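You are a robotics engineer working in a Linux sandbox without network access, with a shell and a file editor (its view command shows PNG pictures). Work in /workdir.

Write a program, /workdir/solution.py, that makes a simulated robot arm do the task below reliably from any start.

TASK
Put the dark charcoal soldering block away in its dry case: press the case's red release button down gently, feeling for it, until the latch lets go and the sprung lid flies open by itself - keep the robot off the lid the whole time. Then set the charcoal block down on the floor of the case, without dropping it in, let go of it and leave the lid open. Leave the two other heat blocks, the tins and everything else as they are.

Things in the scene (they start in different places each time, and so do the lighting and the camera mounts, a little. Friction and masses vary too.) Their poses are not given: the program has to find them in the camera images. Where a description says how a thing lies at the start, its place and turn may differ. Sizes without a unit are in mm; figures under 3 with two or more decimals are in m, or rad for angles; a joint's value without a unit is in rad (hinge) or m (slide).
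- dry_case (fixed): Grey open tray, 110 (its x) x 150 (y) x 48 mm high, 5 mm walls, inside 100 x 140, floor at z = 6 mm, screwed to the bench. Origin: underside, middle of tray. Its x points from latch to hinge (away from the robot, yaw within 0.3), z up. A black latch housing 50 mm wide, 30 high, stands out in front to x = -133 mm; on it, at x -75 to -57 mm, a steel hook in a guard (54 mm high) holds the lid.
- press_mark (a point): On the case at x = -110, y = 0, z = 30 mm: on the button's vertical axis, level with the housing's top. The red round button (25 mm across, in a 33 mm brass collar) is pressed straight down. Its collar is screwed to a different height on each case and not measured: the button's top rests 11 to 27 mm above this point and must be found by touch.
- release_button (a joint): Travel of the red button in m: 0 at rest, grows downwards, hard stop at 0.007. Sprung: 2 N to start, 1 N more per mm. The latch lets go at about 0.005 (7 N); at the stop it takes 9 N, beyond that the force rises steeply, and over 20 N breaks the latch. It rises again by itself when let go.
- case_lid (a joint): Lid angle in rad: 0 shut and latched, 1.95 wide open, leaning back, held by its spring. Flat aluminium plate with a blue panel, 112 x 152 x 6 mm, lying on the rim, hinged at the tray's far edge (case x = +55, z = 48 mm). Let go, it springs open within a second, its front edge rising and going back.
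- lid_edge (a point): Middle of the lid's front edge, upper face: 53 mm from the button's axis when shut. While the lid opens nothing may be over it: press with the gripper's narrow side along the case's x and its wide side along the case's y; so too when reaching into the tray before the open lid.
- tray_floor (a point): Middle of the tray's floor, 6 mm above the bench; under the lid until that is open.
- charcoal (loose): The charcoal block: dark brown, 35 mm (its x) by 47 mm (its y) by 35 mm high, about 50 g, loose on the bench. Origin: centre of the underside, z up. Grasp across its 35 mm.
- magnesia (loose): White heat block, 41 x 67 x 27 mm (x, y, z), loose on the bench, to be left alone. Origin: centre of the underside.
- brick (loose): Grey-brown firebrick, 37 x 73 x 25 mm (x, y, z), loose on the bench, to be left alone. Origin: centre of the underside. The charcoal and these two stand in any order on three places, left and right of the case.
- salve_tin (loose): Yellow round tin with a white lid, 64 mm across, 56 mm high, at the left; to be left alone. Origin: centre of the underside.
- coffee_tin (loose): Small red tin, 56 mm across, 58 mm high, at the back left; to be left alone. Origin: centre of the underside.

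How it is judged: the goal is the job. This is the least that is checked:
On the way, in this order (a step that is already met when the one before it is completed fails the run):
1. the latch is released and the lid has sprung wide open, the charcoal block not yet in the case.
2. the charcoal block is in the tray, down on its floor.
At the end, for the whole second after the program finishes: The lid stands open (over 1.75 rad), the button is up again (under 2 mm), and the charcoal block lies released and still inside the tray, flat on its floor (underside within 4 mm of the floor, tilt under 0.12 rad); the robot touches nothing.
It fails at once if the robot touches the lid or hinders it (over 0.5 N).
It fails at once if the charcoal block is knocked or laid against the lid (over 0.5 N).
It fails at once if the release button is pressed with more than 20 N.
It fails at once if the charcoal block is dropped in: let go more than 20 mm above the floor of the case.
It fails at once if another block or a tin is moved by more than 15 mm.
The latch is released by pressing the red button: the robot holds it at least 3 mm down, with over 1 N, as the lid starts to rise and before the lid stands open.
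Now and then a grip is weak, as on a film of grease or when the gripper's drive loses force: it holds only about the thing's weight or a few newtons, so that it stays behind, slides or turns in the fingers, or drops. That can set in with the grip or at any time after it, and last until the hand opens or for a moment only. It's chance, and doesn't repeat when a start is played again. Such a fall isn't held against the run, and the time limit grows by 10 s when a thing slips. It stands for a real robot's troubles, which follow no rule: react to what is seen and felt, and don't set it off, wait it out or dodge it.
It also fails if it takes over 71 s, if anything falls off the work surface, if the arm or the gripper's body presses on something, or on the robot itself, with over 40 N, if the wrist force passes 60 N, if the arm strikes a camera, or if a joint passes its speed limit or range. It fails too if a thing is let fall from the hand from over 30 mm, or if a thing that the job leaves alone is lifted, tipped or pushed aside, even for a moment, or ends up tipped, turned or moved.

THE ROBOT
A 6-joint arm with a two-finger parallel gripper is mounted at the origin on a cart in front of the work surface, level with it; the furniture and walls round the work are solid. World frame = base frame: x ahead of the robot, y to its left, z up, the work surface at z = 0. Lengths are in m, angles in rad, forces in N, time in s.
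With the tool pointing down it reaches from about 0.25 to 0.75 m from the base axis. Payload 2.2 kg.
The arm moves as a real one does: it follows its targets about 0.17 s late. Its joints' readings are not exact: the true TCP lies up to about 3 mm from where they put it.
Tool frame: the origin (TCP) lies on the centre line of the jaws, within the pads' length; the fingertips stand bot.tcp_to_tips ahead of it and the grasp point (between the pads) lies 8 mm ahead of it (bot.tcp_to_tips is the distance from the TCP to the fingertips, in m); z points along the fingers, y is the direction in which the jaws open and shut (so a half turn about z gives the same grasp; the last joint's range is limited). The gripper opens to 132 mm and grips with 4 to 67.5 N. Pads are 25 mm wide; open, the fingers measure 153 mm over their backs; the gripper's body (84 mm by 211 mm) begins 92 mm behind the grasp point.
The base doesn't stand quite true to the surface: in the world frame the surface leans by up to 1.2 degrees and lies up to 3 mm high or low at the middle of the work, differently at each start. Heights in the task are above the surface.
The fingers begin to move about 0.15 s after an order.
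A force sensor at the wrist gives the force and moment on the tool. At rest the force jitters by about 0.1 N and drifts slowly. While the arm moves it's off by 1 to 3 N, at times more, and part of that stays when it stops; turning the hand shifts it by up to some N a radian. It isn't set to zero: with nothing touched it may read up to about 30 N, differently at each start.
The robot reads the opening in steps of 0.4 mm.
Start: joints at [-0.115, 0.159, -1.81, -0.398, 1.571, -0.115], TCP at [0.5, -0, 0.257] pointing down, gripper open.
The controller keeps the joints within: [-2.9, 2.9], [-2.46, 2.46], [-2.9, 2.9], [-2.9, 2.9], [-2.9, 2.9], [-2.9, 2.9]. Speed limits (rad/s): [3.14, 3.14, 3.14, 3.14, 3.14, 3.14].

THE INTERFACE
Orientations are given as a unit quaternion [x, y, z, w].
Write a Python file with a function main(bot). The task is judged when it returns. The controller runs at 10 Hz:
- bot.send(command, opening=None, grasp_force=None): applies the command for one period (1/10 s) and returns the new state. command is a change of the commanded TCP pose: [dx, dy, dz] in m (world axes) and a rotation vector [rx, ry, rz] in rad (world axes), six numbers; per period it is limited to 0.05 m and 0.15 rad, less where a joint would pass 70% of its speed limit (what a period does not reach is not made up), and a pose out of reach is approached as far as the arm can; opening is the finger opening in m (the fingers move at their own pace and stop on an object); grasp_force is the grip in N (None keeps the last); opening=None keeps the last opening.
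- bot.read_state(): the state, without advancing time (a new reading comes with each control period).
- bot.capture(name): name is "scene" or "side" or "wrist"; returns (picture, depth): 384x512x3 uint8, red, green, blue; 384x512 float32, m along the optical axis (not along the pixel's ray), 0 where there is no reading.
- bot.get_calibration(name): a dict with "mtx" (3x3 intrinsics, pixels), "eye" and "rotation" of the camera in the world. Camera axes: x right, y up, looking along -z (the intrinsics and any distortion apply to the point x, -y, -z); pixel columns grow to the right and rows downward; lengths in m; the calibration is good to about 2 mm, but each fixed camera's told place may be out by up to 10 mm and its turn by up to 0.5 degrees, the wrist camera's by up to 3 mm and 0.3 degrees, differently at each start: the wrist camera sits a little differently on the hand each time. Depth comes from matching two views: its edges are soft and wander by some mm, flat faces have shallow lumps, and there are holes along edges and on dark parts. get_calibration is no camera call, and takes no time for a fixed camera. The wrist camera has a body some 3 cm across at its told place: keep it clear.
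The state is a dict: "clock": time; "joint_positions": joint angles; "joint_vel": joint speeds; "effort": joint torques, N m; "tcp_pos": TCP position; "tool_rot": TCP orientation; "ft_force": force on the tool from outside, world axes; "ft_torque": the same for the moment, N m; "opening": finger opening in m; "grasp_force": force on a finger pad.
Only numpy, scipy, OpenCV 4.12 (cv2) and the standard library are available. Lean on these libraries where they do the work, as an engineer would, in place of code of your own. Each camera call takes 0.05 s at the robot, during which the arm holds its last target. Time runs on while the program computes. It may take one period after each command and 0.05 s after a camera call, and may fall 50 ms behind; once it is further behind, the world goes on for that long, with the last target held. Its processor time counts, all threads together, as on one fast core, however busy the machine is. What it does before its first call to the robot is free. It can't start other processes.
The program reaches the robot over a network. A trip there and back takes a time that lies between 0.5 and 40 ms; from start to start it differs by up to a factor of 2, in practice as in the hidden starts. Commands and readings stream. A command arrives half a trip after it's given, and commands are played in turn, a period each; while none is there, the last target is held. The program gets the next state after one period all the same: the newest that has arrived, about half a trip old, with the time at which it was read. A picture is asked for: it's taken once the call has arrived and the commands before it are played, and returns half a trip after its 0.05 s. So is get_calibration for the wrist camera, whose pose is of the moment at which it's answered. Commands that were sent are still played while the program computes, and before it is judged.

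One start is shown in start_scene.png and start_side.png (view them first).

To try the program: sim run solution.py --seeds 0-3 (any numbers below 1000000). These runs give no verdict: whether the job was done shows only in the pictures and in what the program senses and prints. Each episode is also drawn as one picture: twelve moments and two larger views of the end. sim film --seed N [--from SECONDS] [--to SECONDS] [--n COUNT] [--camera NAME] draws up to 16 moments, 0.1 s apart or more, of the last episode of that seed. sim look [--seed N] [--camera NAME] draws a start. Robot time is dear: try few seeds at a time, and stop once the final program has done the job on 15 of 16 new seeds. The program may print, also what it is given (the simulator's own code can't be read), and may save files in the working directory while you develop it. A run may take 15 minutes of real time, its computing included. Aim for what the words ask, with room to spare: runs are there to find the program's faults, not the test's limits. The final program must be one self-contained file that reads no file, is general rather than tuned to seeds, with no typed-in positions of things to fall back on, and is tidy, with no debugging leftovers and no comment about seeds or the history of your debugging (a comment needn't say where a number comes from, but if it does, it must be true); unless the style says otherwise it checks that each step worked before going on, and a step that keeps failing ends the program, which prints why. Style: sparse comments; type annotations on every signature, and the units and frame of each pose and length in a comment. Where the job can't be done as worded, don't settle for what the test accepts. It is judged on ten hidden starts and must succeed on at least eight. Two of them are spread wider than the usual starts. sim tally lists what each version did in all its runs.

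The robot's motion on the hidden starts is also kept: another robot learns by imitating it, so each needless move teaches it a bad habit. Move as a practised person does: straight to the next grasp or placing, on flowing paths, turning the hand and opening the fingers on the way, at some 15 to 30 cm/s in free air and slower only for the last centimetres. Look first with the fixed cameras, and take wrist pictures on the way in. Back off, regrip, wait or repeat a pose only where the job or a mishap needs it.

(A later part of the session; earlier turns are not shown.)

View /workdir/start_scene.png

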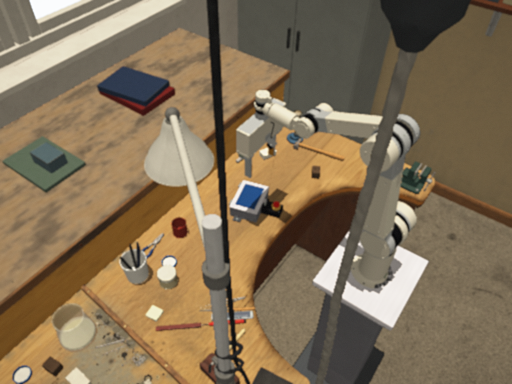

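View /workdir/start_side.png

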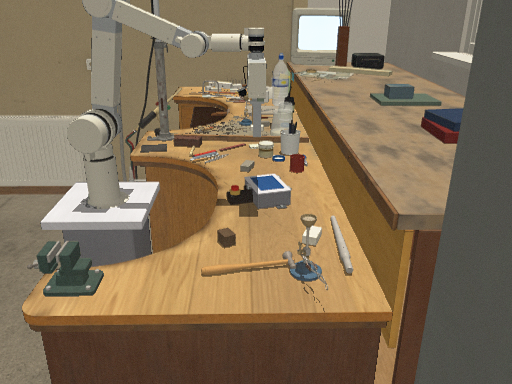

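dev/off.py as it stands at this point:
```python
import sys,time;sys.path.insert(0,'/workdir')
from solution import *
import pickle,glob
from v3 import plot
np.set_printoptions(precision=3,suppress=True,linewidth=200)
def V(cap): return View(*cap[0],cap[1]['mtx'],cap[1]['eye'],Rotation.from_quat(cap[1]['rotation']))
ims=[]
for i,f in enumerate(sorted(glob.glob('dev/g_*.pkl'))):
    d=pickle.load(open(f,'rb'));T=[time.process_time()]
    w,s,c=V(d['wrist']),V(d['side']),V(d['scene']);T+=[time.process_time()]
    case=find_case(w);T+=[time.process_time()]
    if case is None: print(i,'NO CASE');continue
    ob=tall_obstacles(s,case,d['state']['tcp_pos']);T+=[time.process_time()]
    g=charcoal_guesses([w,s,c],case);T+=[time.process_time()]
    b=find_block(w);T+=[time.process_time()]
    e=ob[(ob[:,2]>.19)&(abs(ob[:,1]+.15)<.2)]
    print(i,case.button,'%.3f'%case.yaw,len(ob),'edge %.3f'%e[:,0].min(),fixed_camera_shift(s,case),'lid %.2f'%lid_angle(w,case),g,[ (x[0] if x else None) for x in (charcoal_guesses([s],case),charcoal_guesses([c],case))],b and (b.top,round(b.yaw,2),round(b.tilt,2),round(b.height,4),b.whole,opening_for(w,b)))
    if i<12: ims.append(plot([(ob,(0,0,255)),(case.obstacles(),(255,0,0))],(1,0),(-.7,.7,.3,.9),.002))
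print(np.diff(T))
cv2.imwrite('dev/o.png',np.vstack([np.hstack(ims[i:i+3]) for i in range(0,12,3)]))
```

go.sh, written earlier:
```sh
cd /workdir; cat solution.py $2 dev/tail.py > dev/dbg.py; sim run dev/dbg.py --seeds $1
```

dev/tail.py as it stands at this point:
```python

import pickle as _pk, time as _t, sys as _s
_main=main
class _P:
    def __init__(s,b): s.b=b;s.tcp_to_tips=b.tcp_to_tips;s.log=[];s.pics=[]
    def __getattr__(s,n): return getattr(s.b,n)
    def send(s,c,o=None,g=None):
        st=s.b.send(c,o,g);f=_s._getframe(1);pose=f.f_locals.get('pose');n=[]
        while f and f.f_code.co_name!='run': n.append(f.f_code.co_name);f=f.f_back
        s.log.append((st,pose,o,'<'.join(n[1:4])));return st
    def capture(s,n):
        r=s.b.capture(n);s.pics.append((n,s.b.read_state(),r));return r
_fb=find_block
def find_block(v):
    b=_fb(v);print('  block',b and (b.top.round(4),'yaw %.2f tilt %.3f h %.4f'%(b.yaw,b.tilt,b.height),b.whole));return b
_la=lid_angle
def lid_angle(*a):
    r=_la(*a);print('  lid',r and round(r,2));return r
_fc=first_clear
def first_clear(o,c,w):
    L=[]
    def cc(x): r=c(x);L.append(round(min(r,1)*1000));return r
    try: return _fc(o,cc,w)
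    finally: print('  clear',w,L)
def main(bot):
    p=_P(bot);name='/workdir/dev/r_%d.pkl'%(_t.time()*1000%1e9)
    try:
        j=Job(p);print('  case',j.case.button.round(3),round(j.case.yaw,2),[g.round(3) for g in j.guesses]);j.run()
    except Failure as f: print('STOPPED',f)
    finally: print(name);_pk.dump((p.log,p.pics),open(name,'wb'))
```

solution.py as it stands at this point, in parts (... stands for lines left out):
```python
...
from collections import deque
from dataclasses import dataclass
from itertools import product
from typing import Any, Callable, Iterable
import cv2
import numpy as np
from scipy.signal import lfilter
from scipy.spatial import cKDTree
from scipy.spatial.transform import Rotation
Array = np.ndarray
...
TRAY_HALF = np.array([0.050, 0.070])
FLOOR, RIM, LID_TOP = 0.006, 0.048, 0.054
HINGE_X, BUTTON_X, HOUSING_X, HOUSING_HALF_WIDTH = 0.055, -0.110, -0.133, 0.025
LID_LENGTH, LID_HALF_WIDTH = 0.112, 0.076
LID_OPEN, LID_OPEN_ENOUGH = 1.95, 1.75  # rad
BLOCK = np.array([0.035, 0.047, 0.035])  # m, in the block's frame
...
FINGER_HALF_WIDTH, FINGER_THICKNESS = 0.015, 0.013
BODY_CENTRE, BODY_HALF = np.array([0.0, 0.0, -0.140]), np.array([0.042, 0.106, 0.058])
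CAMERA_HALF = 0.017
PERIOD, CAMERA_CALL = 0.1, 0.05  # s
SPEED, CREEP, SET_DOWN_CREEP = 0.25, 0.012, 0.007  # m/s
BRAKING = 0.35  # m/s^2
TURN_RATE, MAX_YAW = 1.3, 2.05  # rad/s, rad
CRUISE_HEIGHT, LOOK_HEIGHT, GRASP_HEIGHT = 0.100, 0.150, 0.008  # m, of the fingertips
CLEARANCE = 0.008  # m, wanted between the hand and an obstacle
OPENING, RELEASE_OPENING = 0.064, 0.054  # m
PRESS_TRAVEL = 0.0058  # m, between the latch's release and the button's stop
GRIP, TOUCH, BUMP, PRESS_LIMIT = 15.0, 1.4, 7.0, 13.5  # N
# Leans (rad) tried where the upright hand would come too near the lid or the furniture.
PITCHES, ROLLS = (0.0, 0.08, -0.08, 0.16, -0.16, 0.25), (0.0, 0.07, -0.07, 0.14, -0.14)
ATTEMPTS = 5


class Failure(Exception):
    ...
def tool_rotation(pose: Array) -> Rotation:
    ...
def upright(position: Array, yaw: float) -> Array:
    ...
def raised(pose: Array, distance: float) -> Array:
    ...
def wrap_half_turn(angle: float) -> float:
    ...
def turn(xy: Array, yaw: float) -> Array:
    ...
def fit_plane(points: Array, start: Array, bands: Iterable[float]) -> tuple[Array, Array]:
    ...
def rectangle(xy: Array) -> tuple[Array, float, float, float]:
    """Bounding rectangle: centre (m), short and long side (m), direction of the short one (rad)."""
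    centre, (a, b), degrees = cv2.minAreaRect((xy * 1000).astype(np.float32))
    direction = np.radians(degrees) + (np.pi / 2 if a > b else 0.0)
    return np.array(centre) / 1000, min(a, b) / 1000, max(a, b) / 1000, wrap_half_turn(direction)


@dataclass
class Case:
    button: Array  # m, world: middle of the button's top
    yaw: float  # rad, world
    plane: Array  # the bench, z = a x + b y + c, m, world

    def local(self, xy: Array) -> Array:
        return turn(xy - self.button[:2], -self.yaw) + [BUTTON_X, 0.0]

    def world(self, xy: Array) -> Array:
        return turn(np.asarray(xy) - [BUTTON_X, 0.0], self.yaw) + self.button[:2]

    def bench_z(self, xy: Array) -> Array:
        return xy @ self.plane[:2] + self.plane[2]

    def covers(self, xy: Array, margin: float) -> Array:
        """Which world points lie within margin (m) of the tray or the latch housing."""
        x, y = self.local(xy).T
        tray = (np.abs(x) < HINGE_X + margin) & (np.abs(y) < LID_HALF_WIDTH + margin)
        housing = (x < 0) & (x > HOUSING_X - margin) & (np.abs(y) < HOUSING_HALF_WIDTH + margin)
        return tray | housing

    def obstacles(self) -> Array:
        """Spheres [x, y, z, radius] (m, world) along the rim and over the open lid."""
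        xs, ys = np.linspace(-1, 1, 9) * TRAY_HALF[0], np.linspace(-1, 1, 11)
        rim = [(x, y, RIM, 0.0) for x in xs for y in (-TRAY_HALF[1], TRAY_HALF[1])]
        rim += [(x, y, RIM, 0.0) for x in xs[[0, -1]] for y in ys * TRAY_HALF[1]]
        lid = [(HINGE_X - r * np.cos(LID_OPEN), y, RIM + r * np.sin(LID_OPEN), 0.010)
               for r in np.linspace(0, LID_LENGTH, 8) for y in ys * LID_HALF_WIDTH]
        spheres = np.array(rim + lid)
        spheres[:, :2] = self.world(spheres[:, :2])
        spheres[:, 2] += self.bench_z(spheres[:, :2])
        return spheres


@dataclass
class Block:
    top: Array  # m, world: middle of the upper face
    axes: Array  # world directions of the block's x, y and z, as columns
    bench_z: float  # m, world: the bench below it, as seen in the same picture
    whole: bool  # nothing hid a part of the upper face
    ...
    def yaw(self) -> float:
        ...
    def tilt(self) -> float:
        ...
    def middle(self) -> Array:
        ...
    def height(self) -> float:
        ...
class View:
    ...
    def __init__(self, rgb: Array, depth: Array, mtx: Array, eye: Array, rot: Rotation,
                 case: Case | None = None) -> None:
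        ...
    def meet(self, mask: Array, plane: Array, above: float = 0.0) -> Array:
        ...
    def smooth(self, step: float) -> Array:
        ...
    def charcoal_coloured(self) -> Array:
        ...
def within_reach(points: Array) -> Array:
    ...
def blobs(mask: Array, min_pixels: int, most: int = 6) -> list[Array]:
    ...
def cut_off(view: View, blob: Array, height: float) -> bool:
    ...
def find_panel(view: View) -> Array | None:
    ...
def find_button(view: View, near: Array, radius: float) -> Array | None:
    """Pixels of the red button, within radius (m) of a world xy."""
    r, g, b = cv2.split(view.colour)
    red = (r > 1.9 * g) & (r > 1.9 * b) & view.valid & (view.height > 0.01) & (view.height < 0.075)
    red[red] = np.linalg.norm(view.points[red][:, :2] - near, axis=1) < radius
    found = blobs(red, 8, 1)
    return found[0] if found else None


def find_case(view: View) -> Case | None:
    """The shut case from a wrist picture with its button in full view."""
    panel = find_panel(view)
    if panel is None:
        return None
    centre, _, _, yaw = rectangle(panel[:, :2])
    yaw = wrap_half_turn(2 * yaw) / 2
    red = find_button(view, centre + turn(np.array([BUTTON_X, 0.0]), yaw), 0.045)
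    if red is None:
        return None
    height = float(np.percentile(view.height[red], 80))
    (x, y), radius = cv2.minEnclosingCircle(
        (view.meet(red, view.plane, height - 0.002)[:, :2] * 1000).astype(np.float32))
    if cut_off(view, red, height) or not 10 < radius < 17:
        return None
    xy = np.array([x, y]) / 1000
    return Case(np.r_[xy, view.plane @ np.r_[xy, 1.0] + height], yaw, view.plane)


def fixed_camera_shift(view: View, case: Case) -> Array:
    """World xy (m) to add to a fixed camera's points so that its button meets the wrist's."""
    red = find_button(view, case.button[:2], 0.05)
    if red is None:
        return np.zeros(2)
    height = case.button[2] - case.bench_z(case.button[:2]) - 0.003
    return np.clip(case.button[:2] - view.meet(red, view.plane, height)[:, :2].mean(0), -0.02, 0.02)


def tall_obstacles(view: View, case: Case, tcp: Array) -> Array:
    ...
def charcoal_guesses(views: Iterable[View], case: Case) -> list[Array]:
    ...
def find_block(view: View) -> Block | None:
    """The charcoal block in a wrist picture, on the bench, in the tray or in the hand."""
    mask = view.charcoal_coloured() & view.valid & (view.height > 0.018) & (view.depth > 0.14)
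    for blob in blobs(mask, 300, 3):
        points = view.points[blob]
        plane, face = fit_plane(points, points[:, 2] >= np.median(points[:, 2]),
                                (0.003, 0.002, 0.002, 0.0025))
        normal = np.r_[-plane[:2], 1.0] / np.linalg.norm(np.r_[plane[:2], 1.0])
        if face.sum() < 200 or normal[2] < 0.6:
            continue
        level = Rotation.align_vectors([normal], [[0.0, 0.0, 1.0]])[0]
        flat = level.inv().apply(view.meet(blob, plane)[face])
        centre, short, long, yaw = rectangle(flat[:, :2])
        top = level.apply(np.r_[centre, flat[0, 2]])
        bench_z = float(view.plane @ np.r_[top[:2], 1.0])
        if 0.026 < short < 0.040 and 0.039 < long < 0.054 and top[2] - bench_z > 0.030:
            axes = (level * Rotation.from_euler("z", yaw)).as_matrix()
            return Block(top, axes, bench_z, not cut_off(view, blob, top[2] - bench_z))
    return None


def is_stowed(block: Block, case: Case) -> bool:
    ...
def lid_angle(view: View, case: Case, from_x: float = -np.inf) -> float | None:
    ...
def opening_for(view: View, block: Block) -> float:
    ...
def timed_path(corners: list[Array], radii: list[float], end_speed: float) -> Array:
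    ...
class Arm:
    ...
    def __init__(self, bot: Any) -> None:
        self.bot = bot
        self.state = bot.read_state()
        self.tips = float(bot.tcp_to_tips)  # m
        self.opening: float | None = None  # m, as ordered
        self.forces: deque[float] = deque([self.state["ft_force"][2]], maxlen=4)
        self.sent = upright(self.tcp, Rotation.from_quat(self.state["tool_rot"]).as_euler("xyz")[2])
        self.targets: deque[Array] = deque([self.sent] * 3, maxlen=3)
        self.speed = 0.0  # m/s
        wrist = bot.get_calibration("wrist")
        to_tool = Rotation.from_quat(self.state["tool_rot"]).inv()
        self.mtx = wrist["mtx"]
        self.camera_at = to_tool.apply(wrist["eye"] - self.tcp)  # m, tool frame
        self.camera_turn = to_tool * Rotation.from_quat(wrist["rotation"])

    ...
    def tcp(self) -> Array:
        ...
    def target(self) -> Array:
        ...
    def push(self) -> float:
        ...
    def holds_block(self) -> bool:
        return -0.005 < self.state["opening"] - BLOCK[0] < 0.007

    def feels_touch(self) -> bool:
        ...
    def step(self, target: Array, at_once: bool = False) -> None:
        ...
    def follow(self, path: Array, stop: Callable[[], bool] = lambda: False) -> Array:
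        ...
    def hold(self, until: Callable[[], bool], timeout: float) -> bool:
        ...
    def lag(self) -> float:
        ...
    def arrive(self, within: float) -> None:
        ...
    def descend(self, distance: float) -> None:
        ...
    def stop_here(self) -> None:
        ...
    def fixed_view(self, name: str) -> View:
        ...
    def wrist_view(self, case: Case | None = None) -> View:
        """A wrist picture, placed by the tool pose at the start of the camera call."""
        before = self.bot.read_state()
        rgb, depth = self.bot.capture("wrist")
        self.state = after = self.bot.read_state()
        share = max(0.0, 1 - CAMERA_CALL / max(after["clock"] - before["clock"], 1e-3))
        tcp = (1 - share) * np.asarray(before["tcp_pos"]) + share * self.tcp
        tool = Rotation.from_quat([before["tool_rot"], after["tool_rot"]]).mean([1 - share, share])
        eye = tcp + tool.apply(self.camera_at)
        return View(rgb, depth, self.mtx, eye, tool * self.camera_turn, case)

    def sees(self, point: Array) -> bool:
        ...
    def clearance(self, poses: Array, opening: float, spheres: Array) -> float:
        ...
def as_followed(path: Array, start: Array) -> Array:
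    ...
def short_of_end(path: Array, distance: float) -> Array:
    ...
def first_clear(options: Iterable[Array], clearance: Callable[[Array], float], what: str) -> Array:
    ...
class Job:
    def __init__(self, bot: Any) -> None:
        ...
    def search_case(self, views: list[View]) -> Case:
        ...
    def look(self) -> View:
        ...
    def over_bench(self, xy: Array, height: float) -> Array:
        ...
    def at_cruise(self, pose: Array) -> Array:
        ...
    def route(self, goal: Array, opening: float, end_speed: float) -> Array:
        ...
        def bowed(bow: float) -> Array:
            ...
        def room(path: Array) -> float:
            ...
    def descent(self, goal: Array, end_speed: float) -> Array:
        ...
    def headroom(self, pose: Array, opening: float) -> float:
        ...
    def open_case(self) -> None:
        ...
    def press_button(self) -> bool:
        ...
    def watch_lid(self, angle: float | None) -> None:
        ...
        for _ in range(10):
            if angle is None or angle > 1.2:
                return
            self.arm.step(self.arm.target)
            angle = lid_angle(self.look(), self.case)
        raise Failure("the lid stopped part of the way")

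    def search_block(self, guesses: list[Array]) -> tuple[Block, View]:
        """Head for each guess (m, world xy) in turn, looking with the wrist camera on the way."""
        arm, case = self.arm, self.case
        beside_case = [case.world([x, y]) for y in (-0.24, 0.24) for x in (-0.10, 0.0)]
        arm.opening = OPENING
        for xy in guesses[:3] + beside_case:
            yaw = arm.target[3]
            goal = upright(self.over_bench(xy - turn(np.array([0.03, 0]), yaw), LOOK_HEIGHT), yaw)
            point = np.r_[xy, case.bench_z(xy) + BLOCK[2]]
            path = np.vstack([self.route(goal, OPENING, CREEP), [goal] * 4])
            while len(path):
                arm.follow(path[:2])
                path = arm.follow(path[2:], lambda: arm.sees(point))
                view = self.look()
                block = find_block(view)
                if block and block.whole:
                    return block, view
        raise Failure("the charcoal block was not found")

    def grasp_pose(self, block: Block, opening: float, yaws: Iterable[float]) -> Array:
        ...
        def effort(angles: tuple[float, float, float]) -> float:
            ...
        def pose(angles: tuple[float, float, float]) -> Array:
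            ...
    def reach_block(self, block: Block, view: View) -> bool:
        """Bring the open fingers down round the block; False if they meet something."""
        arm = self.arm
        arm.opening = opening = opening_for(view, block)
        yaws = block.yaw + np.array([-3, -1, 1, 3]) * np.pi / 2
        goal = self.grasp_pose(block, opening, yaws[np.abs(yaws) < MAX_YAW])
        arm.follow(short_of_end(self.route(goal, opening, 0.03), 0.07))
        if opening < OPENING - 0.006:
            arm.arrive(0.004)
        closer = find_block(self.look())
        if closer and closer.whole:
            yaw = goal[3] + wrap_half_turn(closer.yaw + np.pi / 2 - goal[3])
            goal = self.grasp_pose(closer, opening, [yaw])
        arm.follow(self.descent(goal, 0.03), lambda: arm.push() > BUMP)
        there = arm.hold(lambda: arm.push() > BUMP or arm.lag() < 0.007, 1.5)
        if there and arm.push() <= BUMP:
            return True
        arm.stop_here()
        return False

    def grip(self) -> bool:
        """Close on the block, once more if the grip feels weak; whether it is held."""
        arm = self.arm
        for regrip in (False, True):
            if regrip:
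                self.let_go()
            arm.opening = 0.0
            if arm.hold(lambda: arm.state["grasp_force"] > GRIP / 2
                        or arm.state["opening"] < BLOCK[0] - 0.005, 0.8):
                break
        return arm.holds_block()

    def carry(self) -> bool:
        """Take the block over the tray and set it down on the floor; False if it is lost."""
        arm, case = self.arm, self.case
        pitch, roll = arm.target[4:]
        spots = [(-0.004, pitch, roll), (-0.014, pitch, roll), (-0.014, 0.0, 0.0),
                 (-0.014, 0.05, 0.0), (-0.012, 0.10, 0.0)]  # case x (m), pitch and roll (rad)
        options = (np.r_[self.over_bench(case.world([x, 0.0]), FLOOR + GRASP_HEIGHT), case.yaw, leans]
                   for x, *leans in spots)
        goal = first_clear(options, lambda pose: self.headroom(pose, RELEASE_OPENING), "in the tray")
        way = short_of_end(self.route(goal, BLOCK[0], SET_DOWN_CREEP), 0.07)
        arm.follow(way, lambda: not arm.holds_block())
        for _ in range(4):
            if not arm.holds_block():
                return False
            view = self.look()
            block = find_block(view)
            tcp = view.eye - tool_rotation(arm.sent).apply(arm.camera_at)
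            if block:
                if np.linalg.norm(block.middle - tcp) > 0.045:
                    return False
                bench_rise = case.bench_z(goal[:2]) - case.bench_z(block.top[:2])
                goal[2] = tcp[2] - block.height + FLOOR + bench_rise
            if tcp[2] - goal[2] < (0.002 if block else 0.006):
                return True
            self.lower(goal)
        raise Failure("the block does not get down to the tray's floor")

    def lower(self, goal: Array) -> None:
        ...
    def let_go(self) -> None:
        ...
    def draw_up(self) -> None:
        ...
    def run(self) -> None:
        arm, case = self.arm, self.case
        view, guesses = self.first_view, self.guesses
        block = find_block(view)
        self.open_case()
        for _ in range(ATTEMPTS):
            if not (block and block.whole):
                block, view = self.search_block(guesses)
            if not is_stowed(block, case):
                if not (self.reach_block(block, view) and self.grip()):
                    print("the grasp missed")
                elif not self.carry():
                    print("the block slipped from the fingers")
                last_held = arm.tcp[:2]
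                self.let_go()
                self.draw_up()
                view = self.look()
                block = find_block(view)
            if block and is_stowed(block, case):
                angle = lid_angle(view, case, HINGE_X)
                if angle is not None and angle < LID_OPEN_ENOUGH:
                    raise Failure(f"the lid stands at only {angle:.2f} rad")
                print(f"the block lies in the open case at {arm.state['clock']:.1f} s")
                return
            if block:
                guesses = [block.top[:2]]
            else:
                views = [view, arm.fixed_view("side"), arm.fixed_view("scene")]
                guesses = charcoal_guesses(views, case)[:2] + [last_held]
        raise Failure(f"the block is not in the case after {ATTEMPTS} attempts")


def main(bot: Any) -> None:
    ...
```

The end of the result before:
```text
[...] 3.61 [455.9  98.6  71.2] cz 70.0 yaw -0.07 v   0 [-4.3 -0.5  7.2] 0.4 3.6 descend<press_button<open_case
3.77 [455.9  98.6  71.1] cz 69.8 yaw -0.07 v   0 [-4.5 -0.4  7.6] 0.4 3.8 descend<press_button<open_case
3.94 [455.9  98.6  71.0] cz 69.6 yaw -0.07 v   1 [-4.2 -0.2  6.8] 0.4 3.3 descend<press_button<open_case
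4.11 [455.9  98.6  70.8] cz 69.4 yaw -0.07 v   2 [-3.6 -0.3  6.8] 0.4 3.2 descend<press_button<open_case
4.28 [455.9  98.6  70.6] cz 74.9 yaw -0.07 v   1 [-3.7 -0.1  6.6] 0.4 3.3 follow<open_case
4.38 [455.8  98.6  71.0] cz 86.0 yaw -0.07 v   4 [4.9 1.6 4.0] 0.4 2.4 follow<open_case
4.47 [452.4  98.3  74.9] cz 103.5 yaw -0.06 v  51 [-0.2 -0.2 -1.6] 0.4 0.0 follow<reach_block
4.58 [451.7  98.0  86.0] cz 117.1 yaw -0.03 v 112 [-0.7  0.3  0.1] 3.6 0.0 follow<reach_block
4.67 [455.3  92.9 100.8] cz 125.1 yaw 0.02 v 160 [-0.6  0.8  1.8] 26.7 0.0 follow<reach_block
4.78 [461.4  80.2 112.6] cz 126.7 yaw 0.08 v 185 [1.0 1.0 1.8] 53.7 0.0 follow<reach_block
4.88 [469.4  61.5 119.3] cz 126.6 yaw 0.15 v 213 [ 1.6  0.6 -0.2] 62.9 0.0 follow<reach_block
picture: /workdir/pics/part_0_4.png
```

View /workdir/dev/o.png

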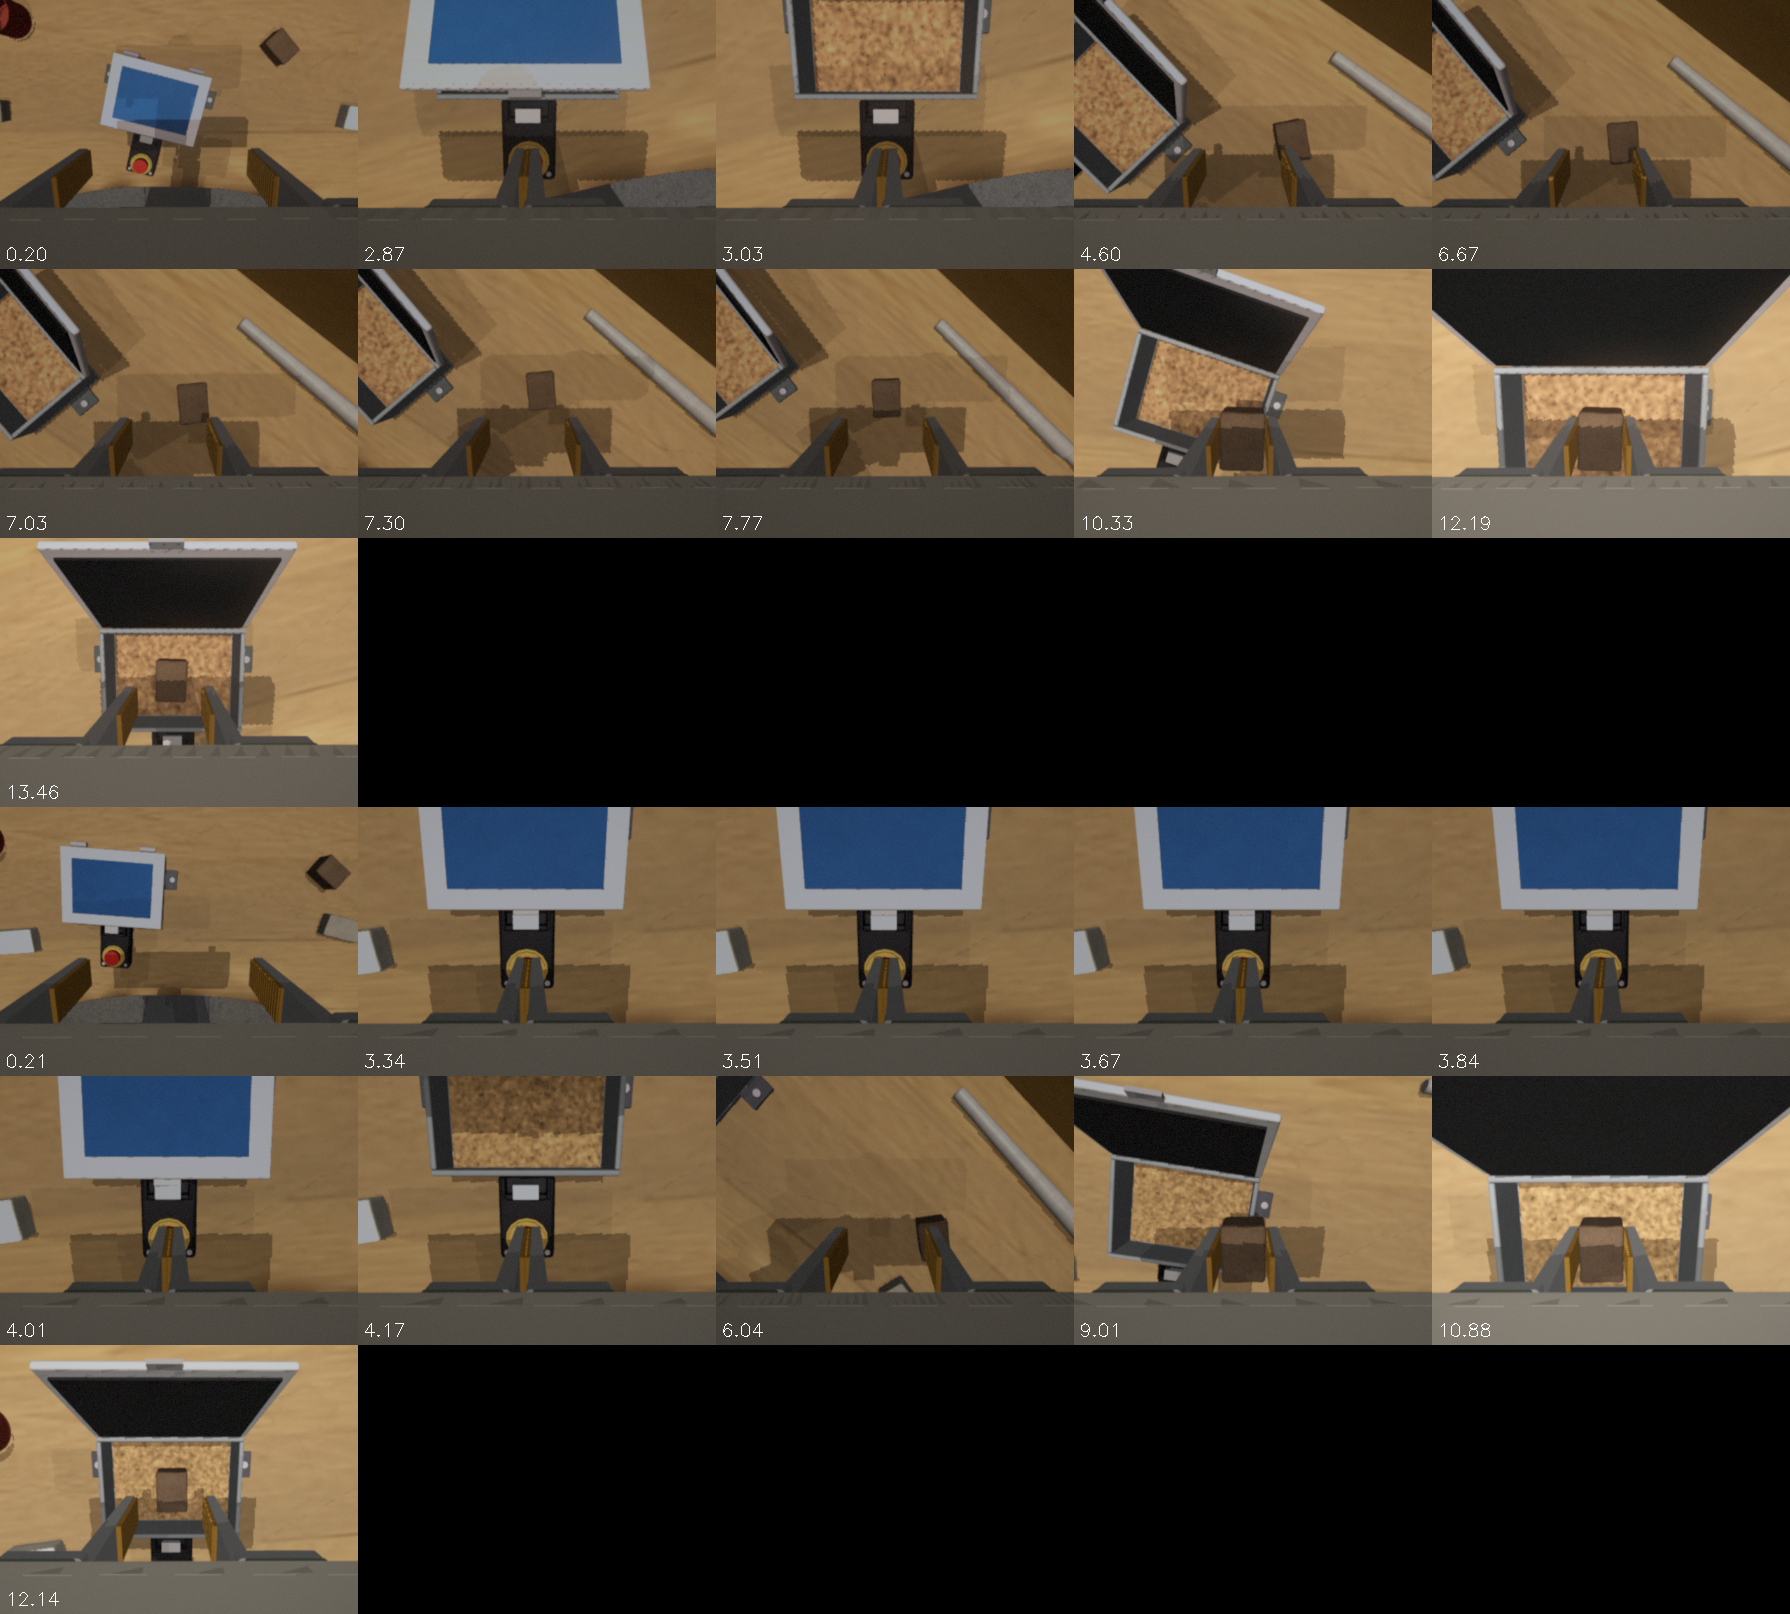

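```bash
cd /workdir; python3 - <<'E'
s=open('solution.py').read()
def rep(a,b,n=1):
    global s
    assert s.count(a)==n,(a,s.count(a))
    s=s.replace(a,b)
rep("self.route(goal, opening, 0.03), 0.07)","self.route(goal, opening, 0.03), 0.05)")
rep("PRESS_TRAVEL = 0.0058","PRESS_TRAVEL = 0.0062")
rep("            return Block(top, axes, bench_z, not cut_off(view, blob, top[2] - bench_z))",
"""            whole = (short > 0.033 and long > 0.045) or not cut_off(view, blob, top[2] - bench_z)
            return Block(top, axes, bench_z, whole)""")
rep("nothing hid a part of the upper face","enough of the upper face was seen to grasp by")
rep('''        return -0.005 < self.state["opening"] - BLOCK[0] < 0.007''','''        return self.state["opening"] > BLOCK[0] - 0.005''')
rep('''            if arm.hold(lambda: arm.state["grasp_force"] > GRIP / 2
                        or arm.state["opening"] < BLOCK[0] - 0.005, 0.8):
                break
        return arm.holds_block()''','''            if arm.hold(lambda: arm.state["grasp_force"] > GRIP / 2 or not arm.holds_block(), 0.8):
                break
        return arm.holds_block() and arm.state["opening"] < BLOCK[0] + 0.007''')
rep('''        tcp = (1 - share) * np.asarray(before["tcp_pos"]) + share * self.tcp
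''','''        self.tcp_at_picture = (1 - share) * np.asarray(before["tcp_pos"]) + share * self.tcp
''')
rep("eye = tcp + tool.apply(self.camera_at)","eye = self.tcp_at_picture + tool.apply(self.camera_at)")
rep("        self.speed = 0.0  # m/s\n","        self.speed = 0.0  # m/s\n        self.tcp_at_picture = self.tcp  # m, world\n")
rep('''            block = find_block(view)
            tcp = view.eye - tool_rotation(arm.sent).apply(arm.camera_at)
''','''            self.check_lid(view)
            block, tcp = find_block(view), arm.tcp_at_picture
''')
rep("tcp) > 0.045:","tcp) > 0.055:")
rep('''                angle = lid_angle(view, case, HINGE_X)
                if angle is not None and angle < LID_OPEN_ENOUGH:
                    raise Failure(f"the lid stands at only {angle:.2f} rad")
''','''                self.check_lid(view)
''')
rep('''    def search_block(''','''    def check_lid(self, view: View) -> None:
        angle = lid_angle(view, self.case, from_x=HINGE_X - 0.01)
        if angle is not None and angle < LID_OPEN_ENOUGH:
            raise Failure(f"the lid stands at only {angle:.2f} rad")

    def search_block(''')
rep('''    red = (r > 1.9 * g) & (r > 1.9 * b) & view.valid & (view.height > 0.01) & (view.height < 0.075)
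    red[red] = np.linalg.norm(view.points[red][:, :2] - near, axis=1) < radius
''','''    red = (r > 1.9 * g) & (r > 1.9 * b)
    red[red] = np.linalg.norm(view.meet(red, view.plane, RIM)[:, :2] - near, axis=1) < radius
''')
rep('''    if red is None:
        return None
    height = float(np.percentile(view.height[red], 80))''','''    if red is None or (red & view.valid).sum() < 50:
        return None
    height = float(np.percentile(view.height[red & view.valid], 80))''')
open('solution.py','w').write(s)
E
OMP_NUM_THREADS=1 python3 dev/off.py | sed 's/array//g' | cut -c1-75
cat > dev/fault1.py <<'E'

# injected: first case look fails, first guess is wrong, block dropped half way
_fcase=find_case;_n=[0]
def find_case(v):
    _n[0]+=1
    return None if _n[0]==1 else _fcase(v)
_step=Arm.step;_d=[0]
def _st(s,t,at_once=False):
    if s.state['grasp_force']>10 and s.state['opening']>.03 and _d[0]>=0:
        _d[0]+=1
        if _d[0]==9: _d[0]=-1;s.opening=.045;_step(s,t);_step(s,t);s.opening=0.;print('DROP',s.state['clock'])
    _step(s,t,at_once)
Arm.step=_st
E
sh dev/go.sh 10-12 dev/fault1.py | grep -v "lid 0\.\|lid None\|drawn\|clear"
```

```text
0 [ 0.506 -0.05   0.048] 0.051 2160 edge 0.739 [-0.005  0.001] lid 0.11 [([
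1 [0.509 0.101 0.048] -0.248 2035 edge 0.743 [0.    0.002] lid 0.10 [([ 0.6
2 [0.506 0.123 0.057] 0.269 1904 edge 0.746 [-0.005  0.011] lid 0.10 [([ 0.
3 [0.436 0.017 0.056] -0.289 2034 edge 0.747 [0.005 0.001] lid 0.10 [([0.51
4 [ 0.538 -0.042  0.048] -0.129 1896 edge 0.751 [0.012 0.002] lid 0.10 [([ 
5 [0.43  0.056 0.057] -0.248 1733 edge 0.748 [0.01  0.016] lid 0.10 [([ 0.6
6 [0.457 0.097 0.051] 0.170 1844 edge 0.746 [-0.001  0.013] lid 0.10 [([ 0.
7 [0.456 0.099 0.061] -0.075 1980 edge 0.746 [-0.005 -0.003] lid 0.10 [([ 0
8 [0.486 0.043 0.056] 0.167 1773 edge 0.753 [ 0.015 -0.002] lid 0.10 [([0.4
9 [0.481 0.094 0.047] -0.161 2008 edge 0.747 [0.01 0.  ] lid 0.10 [([ 0.468
10 [0.45  0.096 0.037] -0.284 2250 edge 0.743 [0.004 0.002] lid 0.11 [([0.3
11 [ 0.536 -0.076  0.053] -0.210 1985 edge 0.746 [0.006 0.007] lid 0.10 [([
12 [0.532 0.035 0.055] -0.194 1654 edge 0.747 [0.016 0.005] lid 0.11 [([ 0.
13 [0.424 0.097 0.055] -0.145 1537 edge 0.749 [0.007 0.007] lid 0.10 [([ 0.
14 [0.45  0.039 0.054] 0.217 1889 edge 0.748 [0.009 0.007] lid 0.10 [([ 0.5
15 [0.463 0.193 0.056] -0.272 1855 edge 0.742 [0.002 0.   ] lid 0.11 [([ 0.
16 [ 0.494 -0.079  0.06 ] -0.089 2077 edge 0.741 [-0.     0.006] lid 0.11 [
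17 [ 0.505 -0.08   0.053] -0.082 1827 edge 0.747 [0.013 0.   ] lid 0.10 [([
18 [0.483 0.051 0.059] -0.254 2189 edge 0.741 [ 0.006 -0.008] lid 0.10 [([ 
19 [0.509 0.121 0.055] -0.268 2044 edge 0.742 [0.005 0.014] lid 0.11 [([0.4
20 [0.491 0.062 0.045] 0.014 1961 edge 0.740 [0.004 0.007] lid 0.11 [([0.41
21 [0.489 0.074 0.052] -0.247 1851 edge 0.751 [0.01  0.005] lid 0.10 [([0.4
22 [0.482 0.002 0.051] -0.233 2022 edge 0.744 [0.013 0.013] lid 0.10 [([0.4
23 [ 0.485 -0.009  0.054] 0.094 1765 edge 0.748 [0.008 0.001] lid 0.10 [([0
[0.063 0.025 0.065 0.045 0.012]
seed 10: stopped at 11.32 s: the program stopped with an error, or used up its computing time (11.32 s, 0.07 s of it while the program computed)
  peaks (forces smoothed over 0.04 s; joint_speed as a share of its limit): {'wrist_N': 9.63, 'joint_speed': 0.35}
  printed:
    Traceback (most recent call last):
      File "/workdir/dev/dbg.py", line 832, in main
        j=Job(p);print('  case',j.case.button.round(3),round(j.case.yaw,2),[g.round(3) for g in j.guesses]);j.run()
                                                                                                            ~~~~~^^
      File "/workdir/dev/dbg.py", line 768, in run
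        elif not self.carry():
                 ~~~~~~~~~~^^
      File "/workdir/dev/dbg.py", line 723, in carry
        self.check_lid(view)
        ~~~~~~~~~~~~~~^^^^^^
      File "/workdir/dev/dbg.py", line 639, in check_lid
        angle = lid_angle(view, self.case, from_x=HINGE_X - 0.01)
    TypeError: lid_angle() got an unexpected keyword argument 'from_x'
      case [ 0.536 -0.076  0.053] -0.21 [array([ 0.412, -0.237])]
      block (array([ 0.4091, -0.2397,  0.034 ]), 'yaw -1.24 tilt 0.005 h -0.0008', True)
    lid open at 3.6 s
      block (array([ 0.4067, -0.2447,  0.0353]), 'yaw -1.26 tilt 0.010 h -0.0006', False)
    DROP 6.875
    the block slipped from the fingers
      block (array([ 0.5174, -0.2151,  0.0336]), 'yaw -1.33 tilt 0.047 h -0.0014', False)
      block (array([ 0.5168, -0.2142,  0.0341]), 'yaw -1.39 tilt 0.016 h -0.0011', True)
      block (array([ 0.516 , -0.2152,  0.0324]), 'yaw -1.41 tilt 0.007 h -0.0009', True)
    /workdir/dev/r_218737435.pkl
seed 11: stopped at 11.80 s: the program stopped with an error, or used up its computing time (11.8 s)
  peaks (forces smoothed over 0.04 s; joint_speed as a share of its limit): {'wrist_N': 9.32, 'joint_speed': 0.41}
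  printed:
    Traceback (most recent call last):
      File "/workdir/dev/dbg.py", line 832, in main
        j=Job(p);print('  case',j.case.button.round(3),round(j.case.yaw,2),[g.round(3) for g in j.guesses]);j.run()
                                                                                                            ~~~~~^^
      File "/workdir/dev/dbg.py", line 768, in run
        elif not self.carry():
                 ~~~~~~~~~~^^
      File "/workdir/dev/dbg.py", line 723, in carry
        self.check_lid(view)
        ~~~~~~~~~~~~~~^^^^^^
      File "/workdir/dev/dbg.py", line 639, in check_lid
        angle = lid_angle(view, self.case, from_x=HINGE_X - 0.01)
    TypeError: lid_angle() got an unexpected keyword argument 'from_x'
      case [0.449 0.098 0.038] -0.28 [array([0.397, 0.364])]
      block None
    lid open at 3.6 s
      block (array([0.4024, 0.3694, 0.0279]), 'yaw -0.66 tilt 0.004 h -0.0006', True)
      block (array([0.4036, 0.3688, 0.0277]), 'yaw -0.66 tilt 0.014 h -0.0008', True)
    DROP 8.2917
    the block slipped from the fingers
      block (array([0.4574, 0.1857, 0.0291]), 'yaw -1.27 tilt 0.019 h -0.0012', True)
      block (array([0.4579, 0.1855, 0.0288]), 'yaw -1.25 tilt 0.003 h -0.0008', True)
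    /workdir/dev/r_218737575.pkl
seed 12: stopped at 12.28 s: the program stopped with an error, or used up its computing time (12.28 s, 0.06 s of it while the program computed)
  peaks (forces smoothed over 0.04 s; joint_speed as a share of its limit): {'wrist_N': 9.92, 'joint_speed': 0.51}
  printed:
    Traceback (most recent call last):
      File "/workdir/dev/dbg.py", line 832, in main
        j=Job(p);print('  case',j.case.button.round(3),round(j.case.yaw,2),[g.round(3) for g in j.guesses]);j.run()
                                                                                                            ~~~~~^^
      File "/workdir/dev/dbg.py", line 768, in run
        elif not self.carry():
                 ~~~~~~~~~~^^
      File "/workdir/dev/dbg.py", line 723, in carry
        self.check_lid(view)
        ~~~~~~~~~~~~~~^^^^^^
      File "/workdir/dev/dbg.py", line 639, in check_lid
        angle = lid_angle(view, self.case, from_x=HINGE_X - 0.01)
    TypeError: lid_angle() got an unexpected keyword argument 'from_x'
      case [0.532 0.035 0.055] -0.19 [array([ 0.515, -0.185])]
      block (array([ 0.5141, -0.1844,  0.0377]), 'yaw -0.30 tilt 0.019 h -0.0007', True)
    lid open at 4.0 s
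      block (array([ 0.5134, -0.1868,  0.0391]), 'yaw -0.36 tilt 0.016 h -0.0007', True)
    DROP 7.5167
    the block slipped from the fingers
      block None
      block (array([ 0.5659, -0.1124,  0.0389]), 'yaw -0.95 tilt 0.012 h -0.0006', False)
      block (array([ 0.565 , -0.1122,  0.0391]), 'yaw -0.99 tilt 0.021 h -0.0008', True)
      block (array([ 0.5648, -0.1124,  0.0392]), 'yaw -0.95 tilt 0.014 h -0.0008', True)
    /workdir/dev/r_218737678.pkl
3 run
```

```bash
cd /workdir; sed -i 's/def lid_angle(\*a):/def lid_angle(*a,**k):/; s/r=_la(\*a)/r=_la(*a,**k)/' dev/tail.py
cat > dev/fault2.py <<'E'

_step=Arm.step;_d=[0];_J=[]
_run=Job.run
def _r(j): _J.append(j);_run(j)
Job.run=_r
def _st(s,t,at_once=False):
    if _J and s.state['grasp_force']>10 and s.state['opening']>.03 and _d[0]==0:
        c=_J[0].case;D=[.21,.18,.15,.12][int(c.button[0]*1e3)%4]
        if np.linalg.norm(c.local(s.tcp[:2]))<D and s.tcp[2]>.09:
            _d[0]=1;s.opening=.04;_step(s,t);s.opening=0.;print('DROP',D,s.state['clock']);return
    _step(s,t,at_once)
Arm.step=_st
E
sed -i 's/_step(s,t);s.opening=0.;print/_step(s,t);_d.append(2);print/; s/^def _st(s,t,at_once=False):/def _st(s,t,at_once=False):\n    if len(_d)>1:\n        _d[1]-=1\n        if _d[1]==0: _d.pop();s.opening=0./' dev/fault2.py
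sh dev/go.sh 13-18 dev/fault2.py | grep -v "lid 0\.\|lid None"
```

```text
seed 13: ran (10.21 s, 0.06 s of it while the program computed)
  peaks (forces smoothed over 0.04 s; joint_speed as a share of its limit): {'wrist_N': 9.97, 'joint_speed': 0.23}
  printed:
      case [0.425 0.097 0.055] -0.14 [array([ 0.63 , -0.182])]
      block (array([ 0.6295, -0.1841,  0.0358]), 'yaw 1.32 tilt 0.004 h -0.0006', True)
    lid open at 3.6 s
      clear at the block [29]
      clear on its way [25]
      block (array([ 0.6288, -0.1865,  0.0343]), 'yaw 1.28 tilt 0.017 h -0.0009', True)
      clear at the block [31]
      clear in the tray [22]
      clear on its way [-5, 9]
    DROP 0.21 7.5417
    the block slipped from the fingers
      block (array([ 0.5419, -0.0726,  0.0355]), 'yaw 0.94 tilt 0.016 h -0.0011', True)
      clear at the block [-10, -10, -10, -10, -10, -10, -10, -10, -10, -10, -10, -10, -7, -10, -10, -10, -10, -10, -6, -10, -7, -10, -6, -10, -6, -10, -5, -10, -3, -10]
    STOPPED no room for the hand at the block
    /workdir/dev/r_218810505.pkl
seed 14: ran (10.22 s, 0.12 s of it while the program computed)
  peaks (forces smoothed over 0.04 s; joint_speed as a share of its limit): {'wrist_N': 9.24, 'joint_speed': 0.28}
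  printed:
      case [0.45  0.039 0.054] 0.22 [array([ 0.575, -0.229]), array([0.458, 0.087])]
      block (array([ 0.5743, -0.2297,  0.0373]), 'yaw -0.80 tilt 0.040 h -0.0015', True)
    lid open at 3.5 s
      clear at the block [1000]
      clear on its way [42]
      block (array([ 0.5744, -0.2325,  0.0377]), 'yaw -0.86 tilt 0.025 h -0.0009', False)
      clear in the tray [22]
      clear on its way [22]
    DROP 0.15 7.425
      lid 1.89
      block (array([ 0.559 , -0.0392,  0.0589]), 'yaw 0.98 tilt 0.179 h 0.0185', False)
    the block slipped from the fingers
      block (array([ 0.5543, -0.038 ,  0.0353]), 'yaw -1.02 tilt 0.012 h -0.0011', True)
      clear at the block [0, 0, 0, 0, 0, 0, 0, 0, 0, 0, 0, 0, 0, 0, 0, 0, 0, 0, 0, 0, 0, 0, 0, 0, 0, 0, 0, 0, 0, 0]
    STOPPED no room for the hand at the block
    /workdir/dev/r_218810242.pkl
seed 15: ran (11.8 s, 0.05 s of it while the program computed)
  peaks (forces smoothed over 0.04 s; joint_speed as a share of its limit): {'wrist_N': 9.5, 'joint_speed': 0.28}
  printed:
      case [0.463 0.193 0.056] -0.27 [array([ 0.427, -0.245])]
      block (array([ 0.4261, -0.2441,  0.0279]), 'yaw -1.26 tilt 0.006 h -0.0004', True)
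    lid open at 3.8 s
      clear at the block [1000]
      clear on its way [42]
      block (array([ 0.4273, -0.2477,  0.0298]), 'yaw -1.16 tilt 0.014 h -0.0003', False)
      clear in the tray [22]
      clear on its way [22]
    DROP 0.12 8.9583
      lid 1.93
      block (array([0.5462, 0.1037, 0.118 ]), 'yaw 1.38 tilt 0.024 h 0.0817', True)
    the block slipped from the fingers
      block (array([0.5746, 0.1911, 0.0419]), 'yaw -1.53 tilt 0.026 h 0.0036', False)
      lid 1.93
    the block lies in the open case at 10.5 s
    /workdir/dev/r_218810142.pkl
seed 16: stopped at 17.20 s: the force at the wrist passed 60 N (17.2 s, 0.07 s of it while the program computed)
  peaks (forces smoothed over 0.04 s; joint_speed as a share of its limit): {'wrist_N': 63.86, 'joint_speed': 0.23}
  printed:
      case [ 0.494 -0.079  0.06 ] -0.09 [array([ 0.504, -0.291])]
      block None
    lid open at 3.3 s
      clear on its way [43]
      block (array([ 0.5071, -0.3003,  0.0409]), 'yaw 1.43 tilt 0.013 h -0.0006', True)
      clear at the block [65]
      clear on its way [65]
      block (array([ 0.5078, -0.3026,  0.0396]), 'yaw 1.43 tilt 0.013 h -0.0006', True)
      clear at the block [64]
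      clear in the tray [22]
      clear on its way [21]
    DROP 0.15 6.9167
      lid 1.92
      block (array([ 0.5665, -0.1447,  0.0918]), 'yaw 1.43 tilt 0.273 h 0.0483', False)
    the block slipped from the fingers
      block None
      clear on its way [46]
      block None
      block None
      block None
      block None
      block None
      clear on its way [94]
      block None
      block None
      block None
      block None
      block None
      clear on its way [53]
      block None
      block None
      block None
      block None
      block None
      block None
      clear on its way [53]
      block None
      block (array([ 0.4999, -0.0661,  0.0342]), 'yaw 1.55 tilt 0.061 h -0.0060', True)
      clear at the block [31]
      clear on its way [31]
      block None
    /workdir/dev/r_218810318.pkl
seed 17: ran (18.87 s)
  peaks (forces smoothed over 0.04 s; joint_speed as a share of its limit): {'wrist_N': 9.5, 'joint_speed': 0.4}
  printed:
      case [ 0.504 -0.08   0.052] -0.08 [array([0.448, 0.225])]
      block (array([0.4453, 0.2279, 0.0431]), 'yaw -0.89 tilt 0.028 h -0.0015', False)
    lid open at 3.9 s
      clear on its way [40]
      block (array([0.4431, 0.2297, 0.0431]), 'yaw -0.87 tilt 0.031 h -0.0015', False)
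      block (array([0.4424, 0.2296, 0.0431]), 'yaw -0.86 tilt 0.030 h -0.0015', True)
      clear at the block [1000]
      clear on its way [1000]
      block (array([0.4426, 0.2328, 0.0426]), 'yaw -0.86 tilt 0.026 h -0.0013', True)
      clear at the block [1000]
      clear in the tray [23]
      clear on its way [19]
    DROP 0.21 9.1167
    the block slipped from the fingers
      block None
      clear on its way [43]
      block (array([0.5614, 0.052 , 0.0404]), 'yaw -1.33 tilt 0.011 h -0.0012', False)
      block (array([0.561 , 0.0528, 0.0405]), 'yaw -1.37 tilt 0.015 h -0.0013', True)
      clear at the block [24]
      clear on its way [24]
      block (array([0.5612, 0.0539, 0.0403]), 'yaw -1.35 tilt 0.014 h -0.0012', True)
      clear at the block [25]
      clear in the tray [23]
      clear on its way [20]
      lid 1.91
      block (array([ 0.5912, -0.0314,  0.1307]), 'yaw -1.52 tilt 0.011 h 0.0909', True)
      lid 1.9
      block (array([ 0.6099, -0.0885,  0.0429]), 'yaw 1.48 tilt 0.011 h 0.0038', True)
      block (array([ 0.6109, -0.0888,  0.0433]), 'yaw 1.50 tilt 0.019 h 0.0037', True)
      lid 1.91
    the block lies in the open case at 17.6 s
    /workdir/dev/r_218841469.pkl
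seed 18: ran (20.87 s)
  peaks (forces smoothed over 0.04 s; joint_speed as a share of its limit): {'wrist_N': 9.44, 'joint_speed': 0.47}
  printed:
      case [0.483 0.051 0.059] -0.25 [array([ 0.433, -0.294])]
      block (array([ 0.429 , -0.3038,  0.0381]), 'yaw 0.90 tilt 0.036 h -0.0014', False)
    lid open at 4.0 s
      clear on its way [41]
      block (array([ 0.4305, -0.3055,  0.0382]), 'yaw 0.91 tilt 0.018 h -0.0012', True)
      clear at the block [1000]
      clear on its way [1000]
      block (array([ 0.4307, -0.3104,  0.0384]), 'yaw 0.98 tilt 0.025 h -0.0012', True)
      clear at the block [1000]
      clear in the tray [23]
      clear on its way [22]
    the block slipped from the fingers
      block (array([ 0.4279, -0.3082,  0.0385]), 'yaw 1.00 tilt 0.010 h -0.0008', False)
      clear on its way [1000]
      block (array([ 0.4279, -0.308 ,  0.0387]), 'yaw 0.96 tilt 0.018 h -0.0010', True)
      clear at the block [1000]
      clear on its way [1000]
      block (array([ 0.4276, -0.3083,  0.0385]), 'yaw 0.98 tilt 0.016 h -0.0010', True)
      clear at the block [1000]
      clear in the tray [23]
      clear on its way [22]
    DROP 0.15 11.7667
      lid 1.88
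      block (array([ 0.5413, -0.0706,  0.0443]), 'yaw 1.30 tilt 0.178 h -0.0009', True)
    the block slipped from the fingers
      block (array([ 0.5446, -0.0746,  0.0403]), 'yaw -1.35 tilt 0.019 h -0.0013', True)
      clear at the block [0, 0, 0, 1, 0, 1, 0, 1, 0, 1, 0, 4, 3, 0, 2, 1, 1, 0, 3, 0, 3, 0, 4, 2, 3, 0, 1, 0, 5, 0]
      clear on its way [8]
      block (array([ 0.5423, -0.0791,  0.0405]), 'yaw -1.39 tilt 0.030 h -0.0018', True)
      clear at the block [3, 3, 3, 6, 1, 4, 3, 6, 1, 6, 1, 6, 8, 0, 6, 3, 3, 1, 8, 0, 6, 0, 7, 5, 8, 2, 4, 0, 9]
      clear in the tray [18]
      clear on its way [13]
      lid 1.87
      block (array([ 0.5559, -0.0192,  0.1237]), 'yaw 1.48 tilt 0.029 h 0.0810', True)
      lid 1.85
      block (array([0.5912, 0.0232, 0.0464]), 'yaw 1.35 tilt 0.025 h 0.0034', True)
      block (array([0.5912, 0.0239, 0.0467]), 'yaw 1.35 tilt 0.037 h 0.0030', True)
      lid 1.86
    the block lies in the open case at 19.6 s
    /workdir/dev/r_218842651.pkl
seed 13 drawn, picture: /workdir/pics/film_46_13.png
seed 14 drawn, picture: /workdir/pics/film_46_14.png
seed 15 drawn, picture: /workdir/pics/film_46_15.png
seed 16 drawn, picture: /workdir/pics/film_46_16.png
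seed 17 drawn, picture: /workdir/pics/film_46_17.png
seed 18 drawn, picture: /workdir/pics/film_46_18.png
6 run
```

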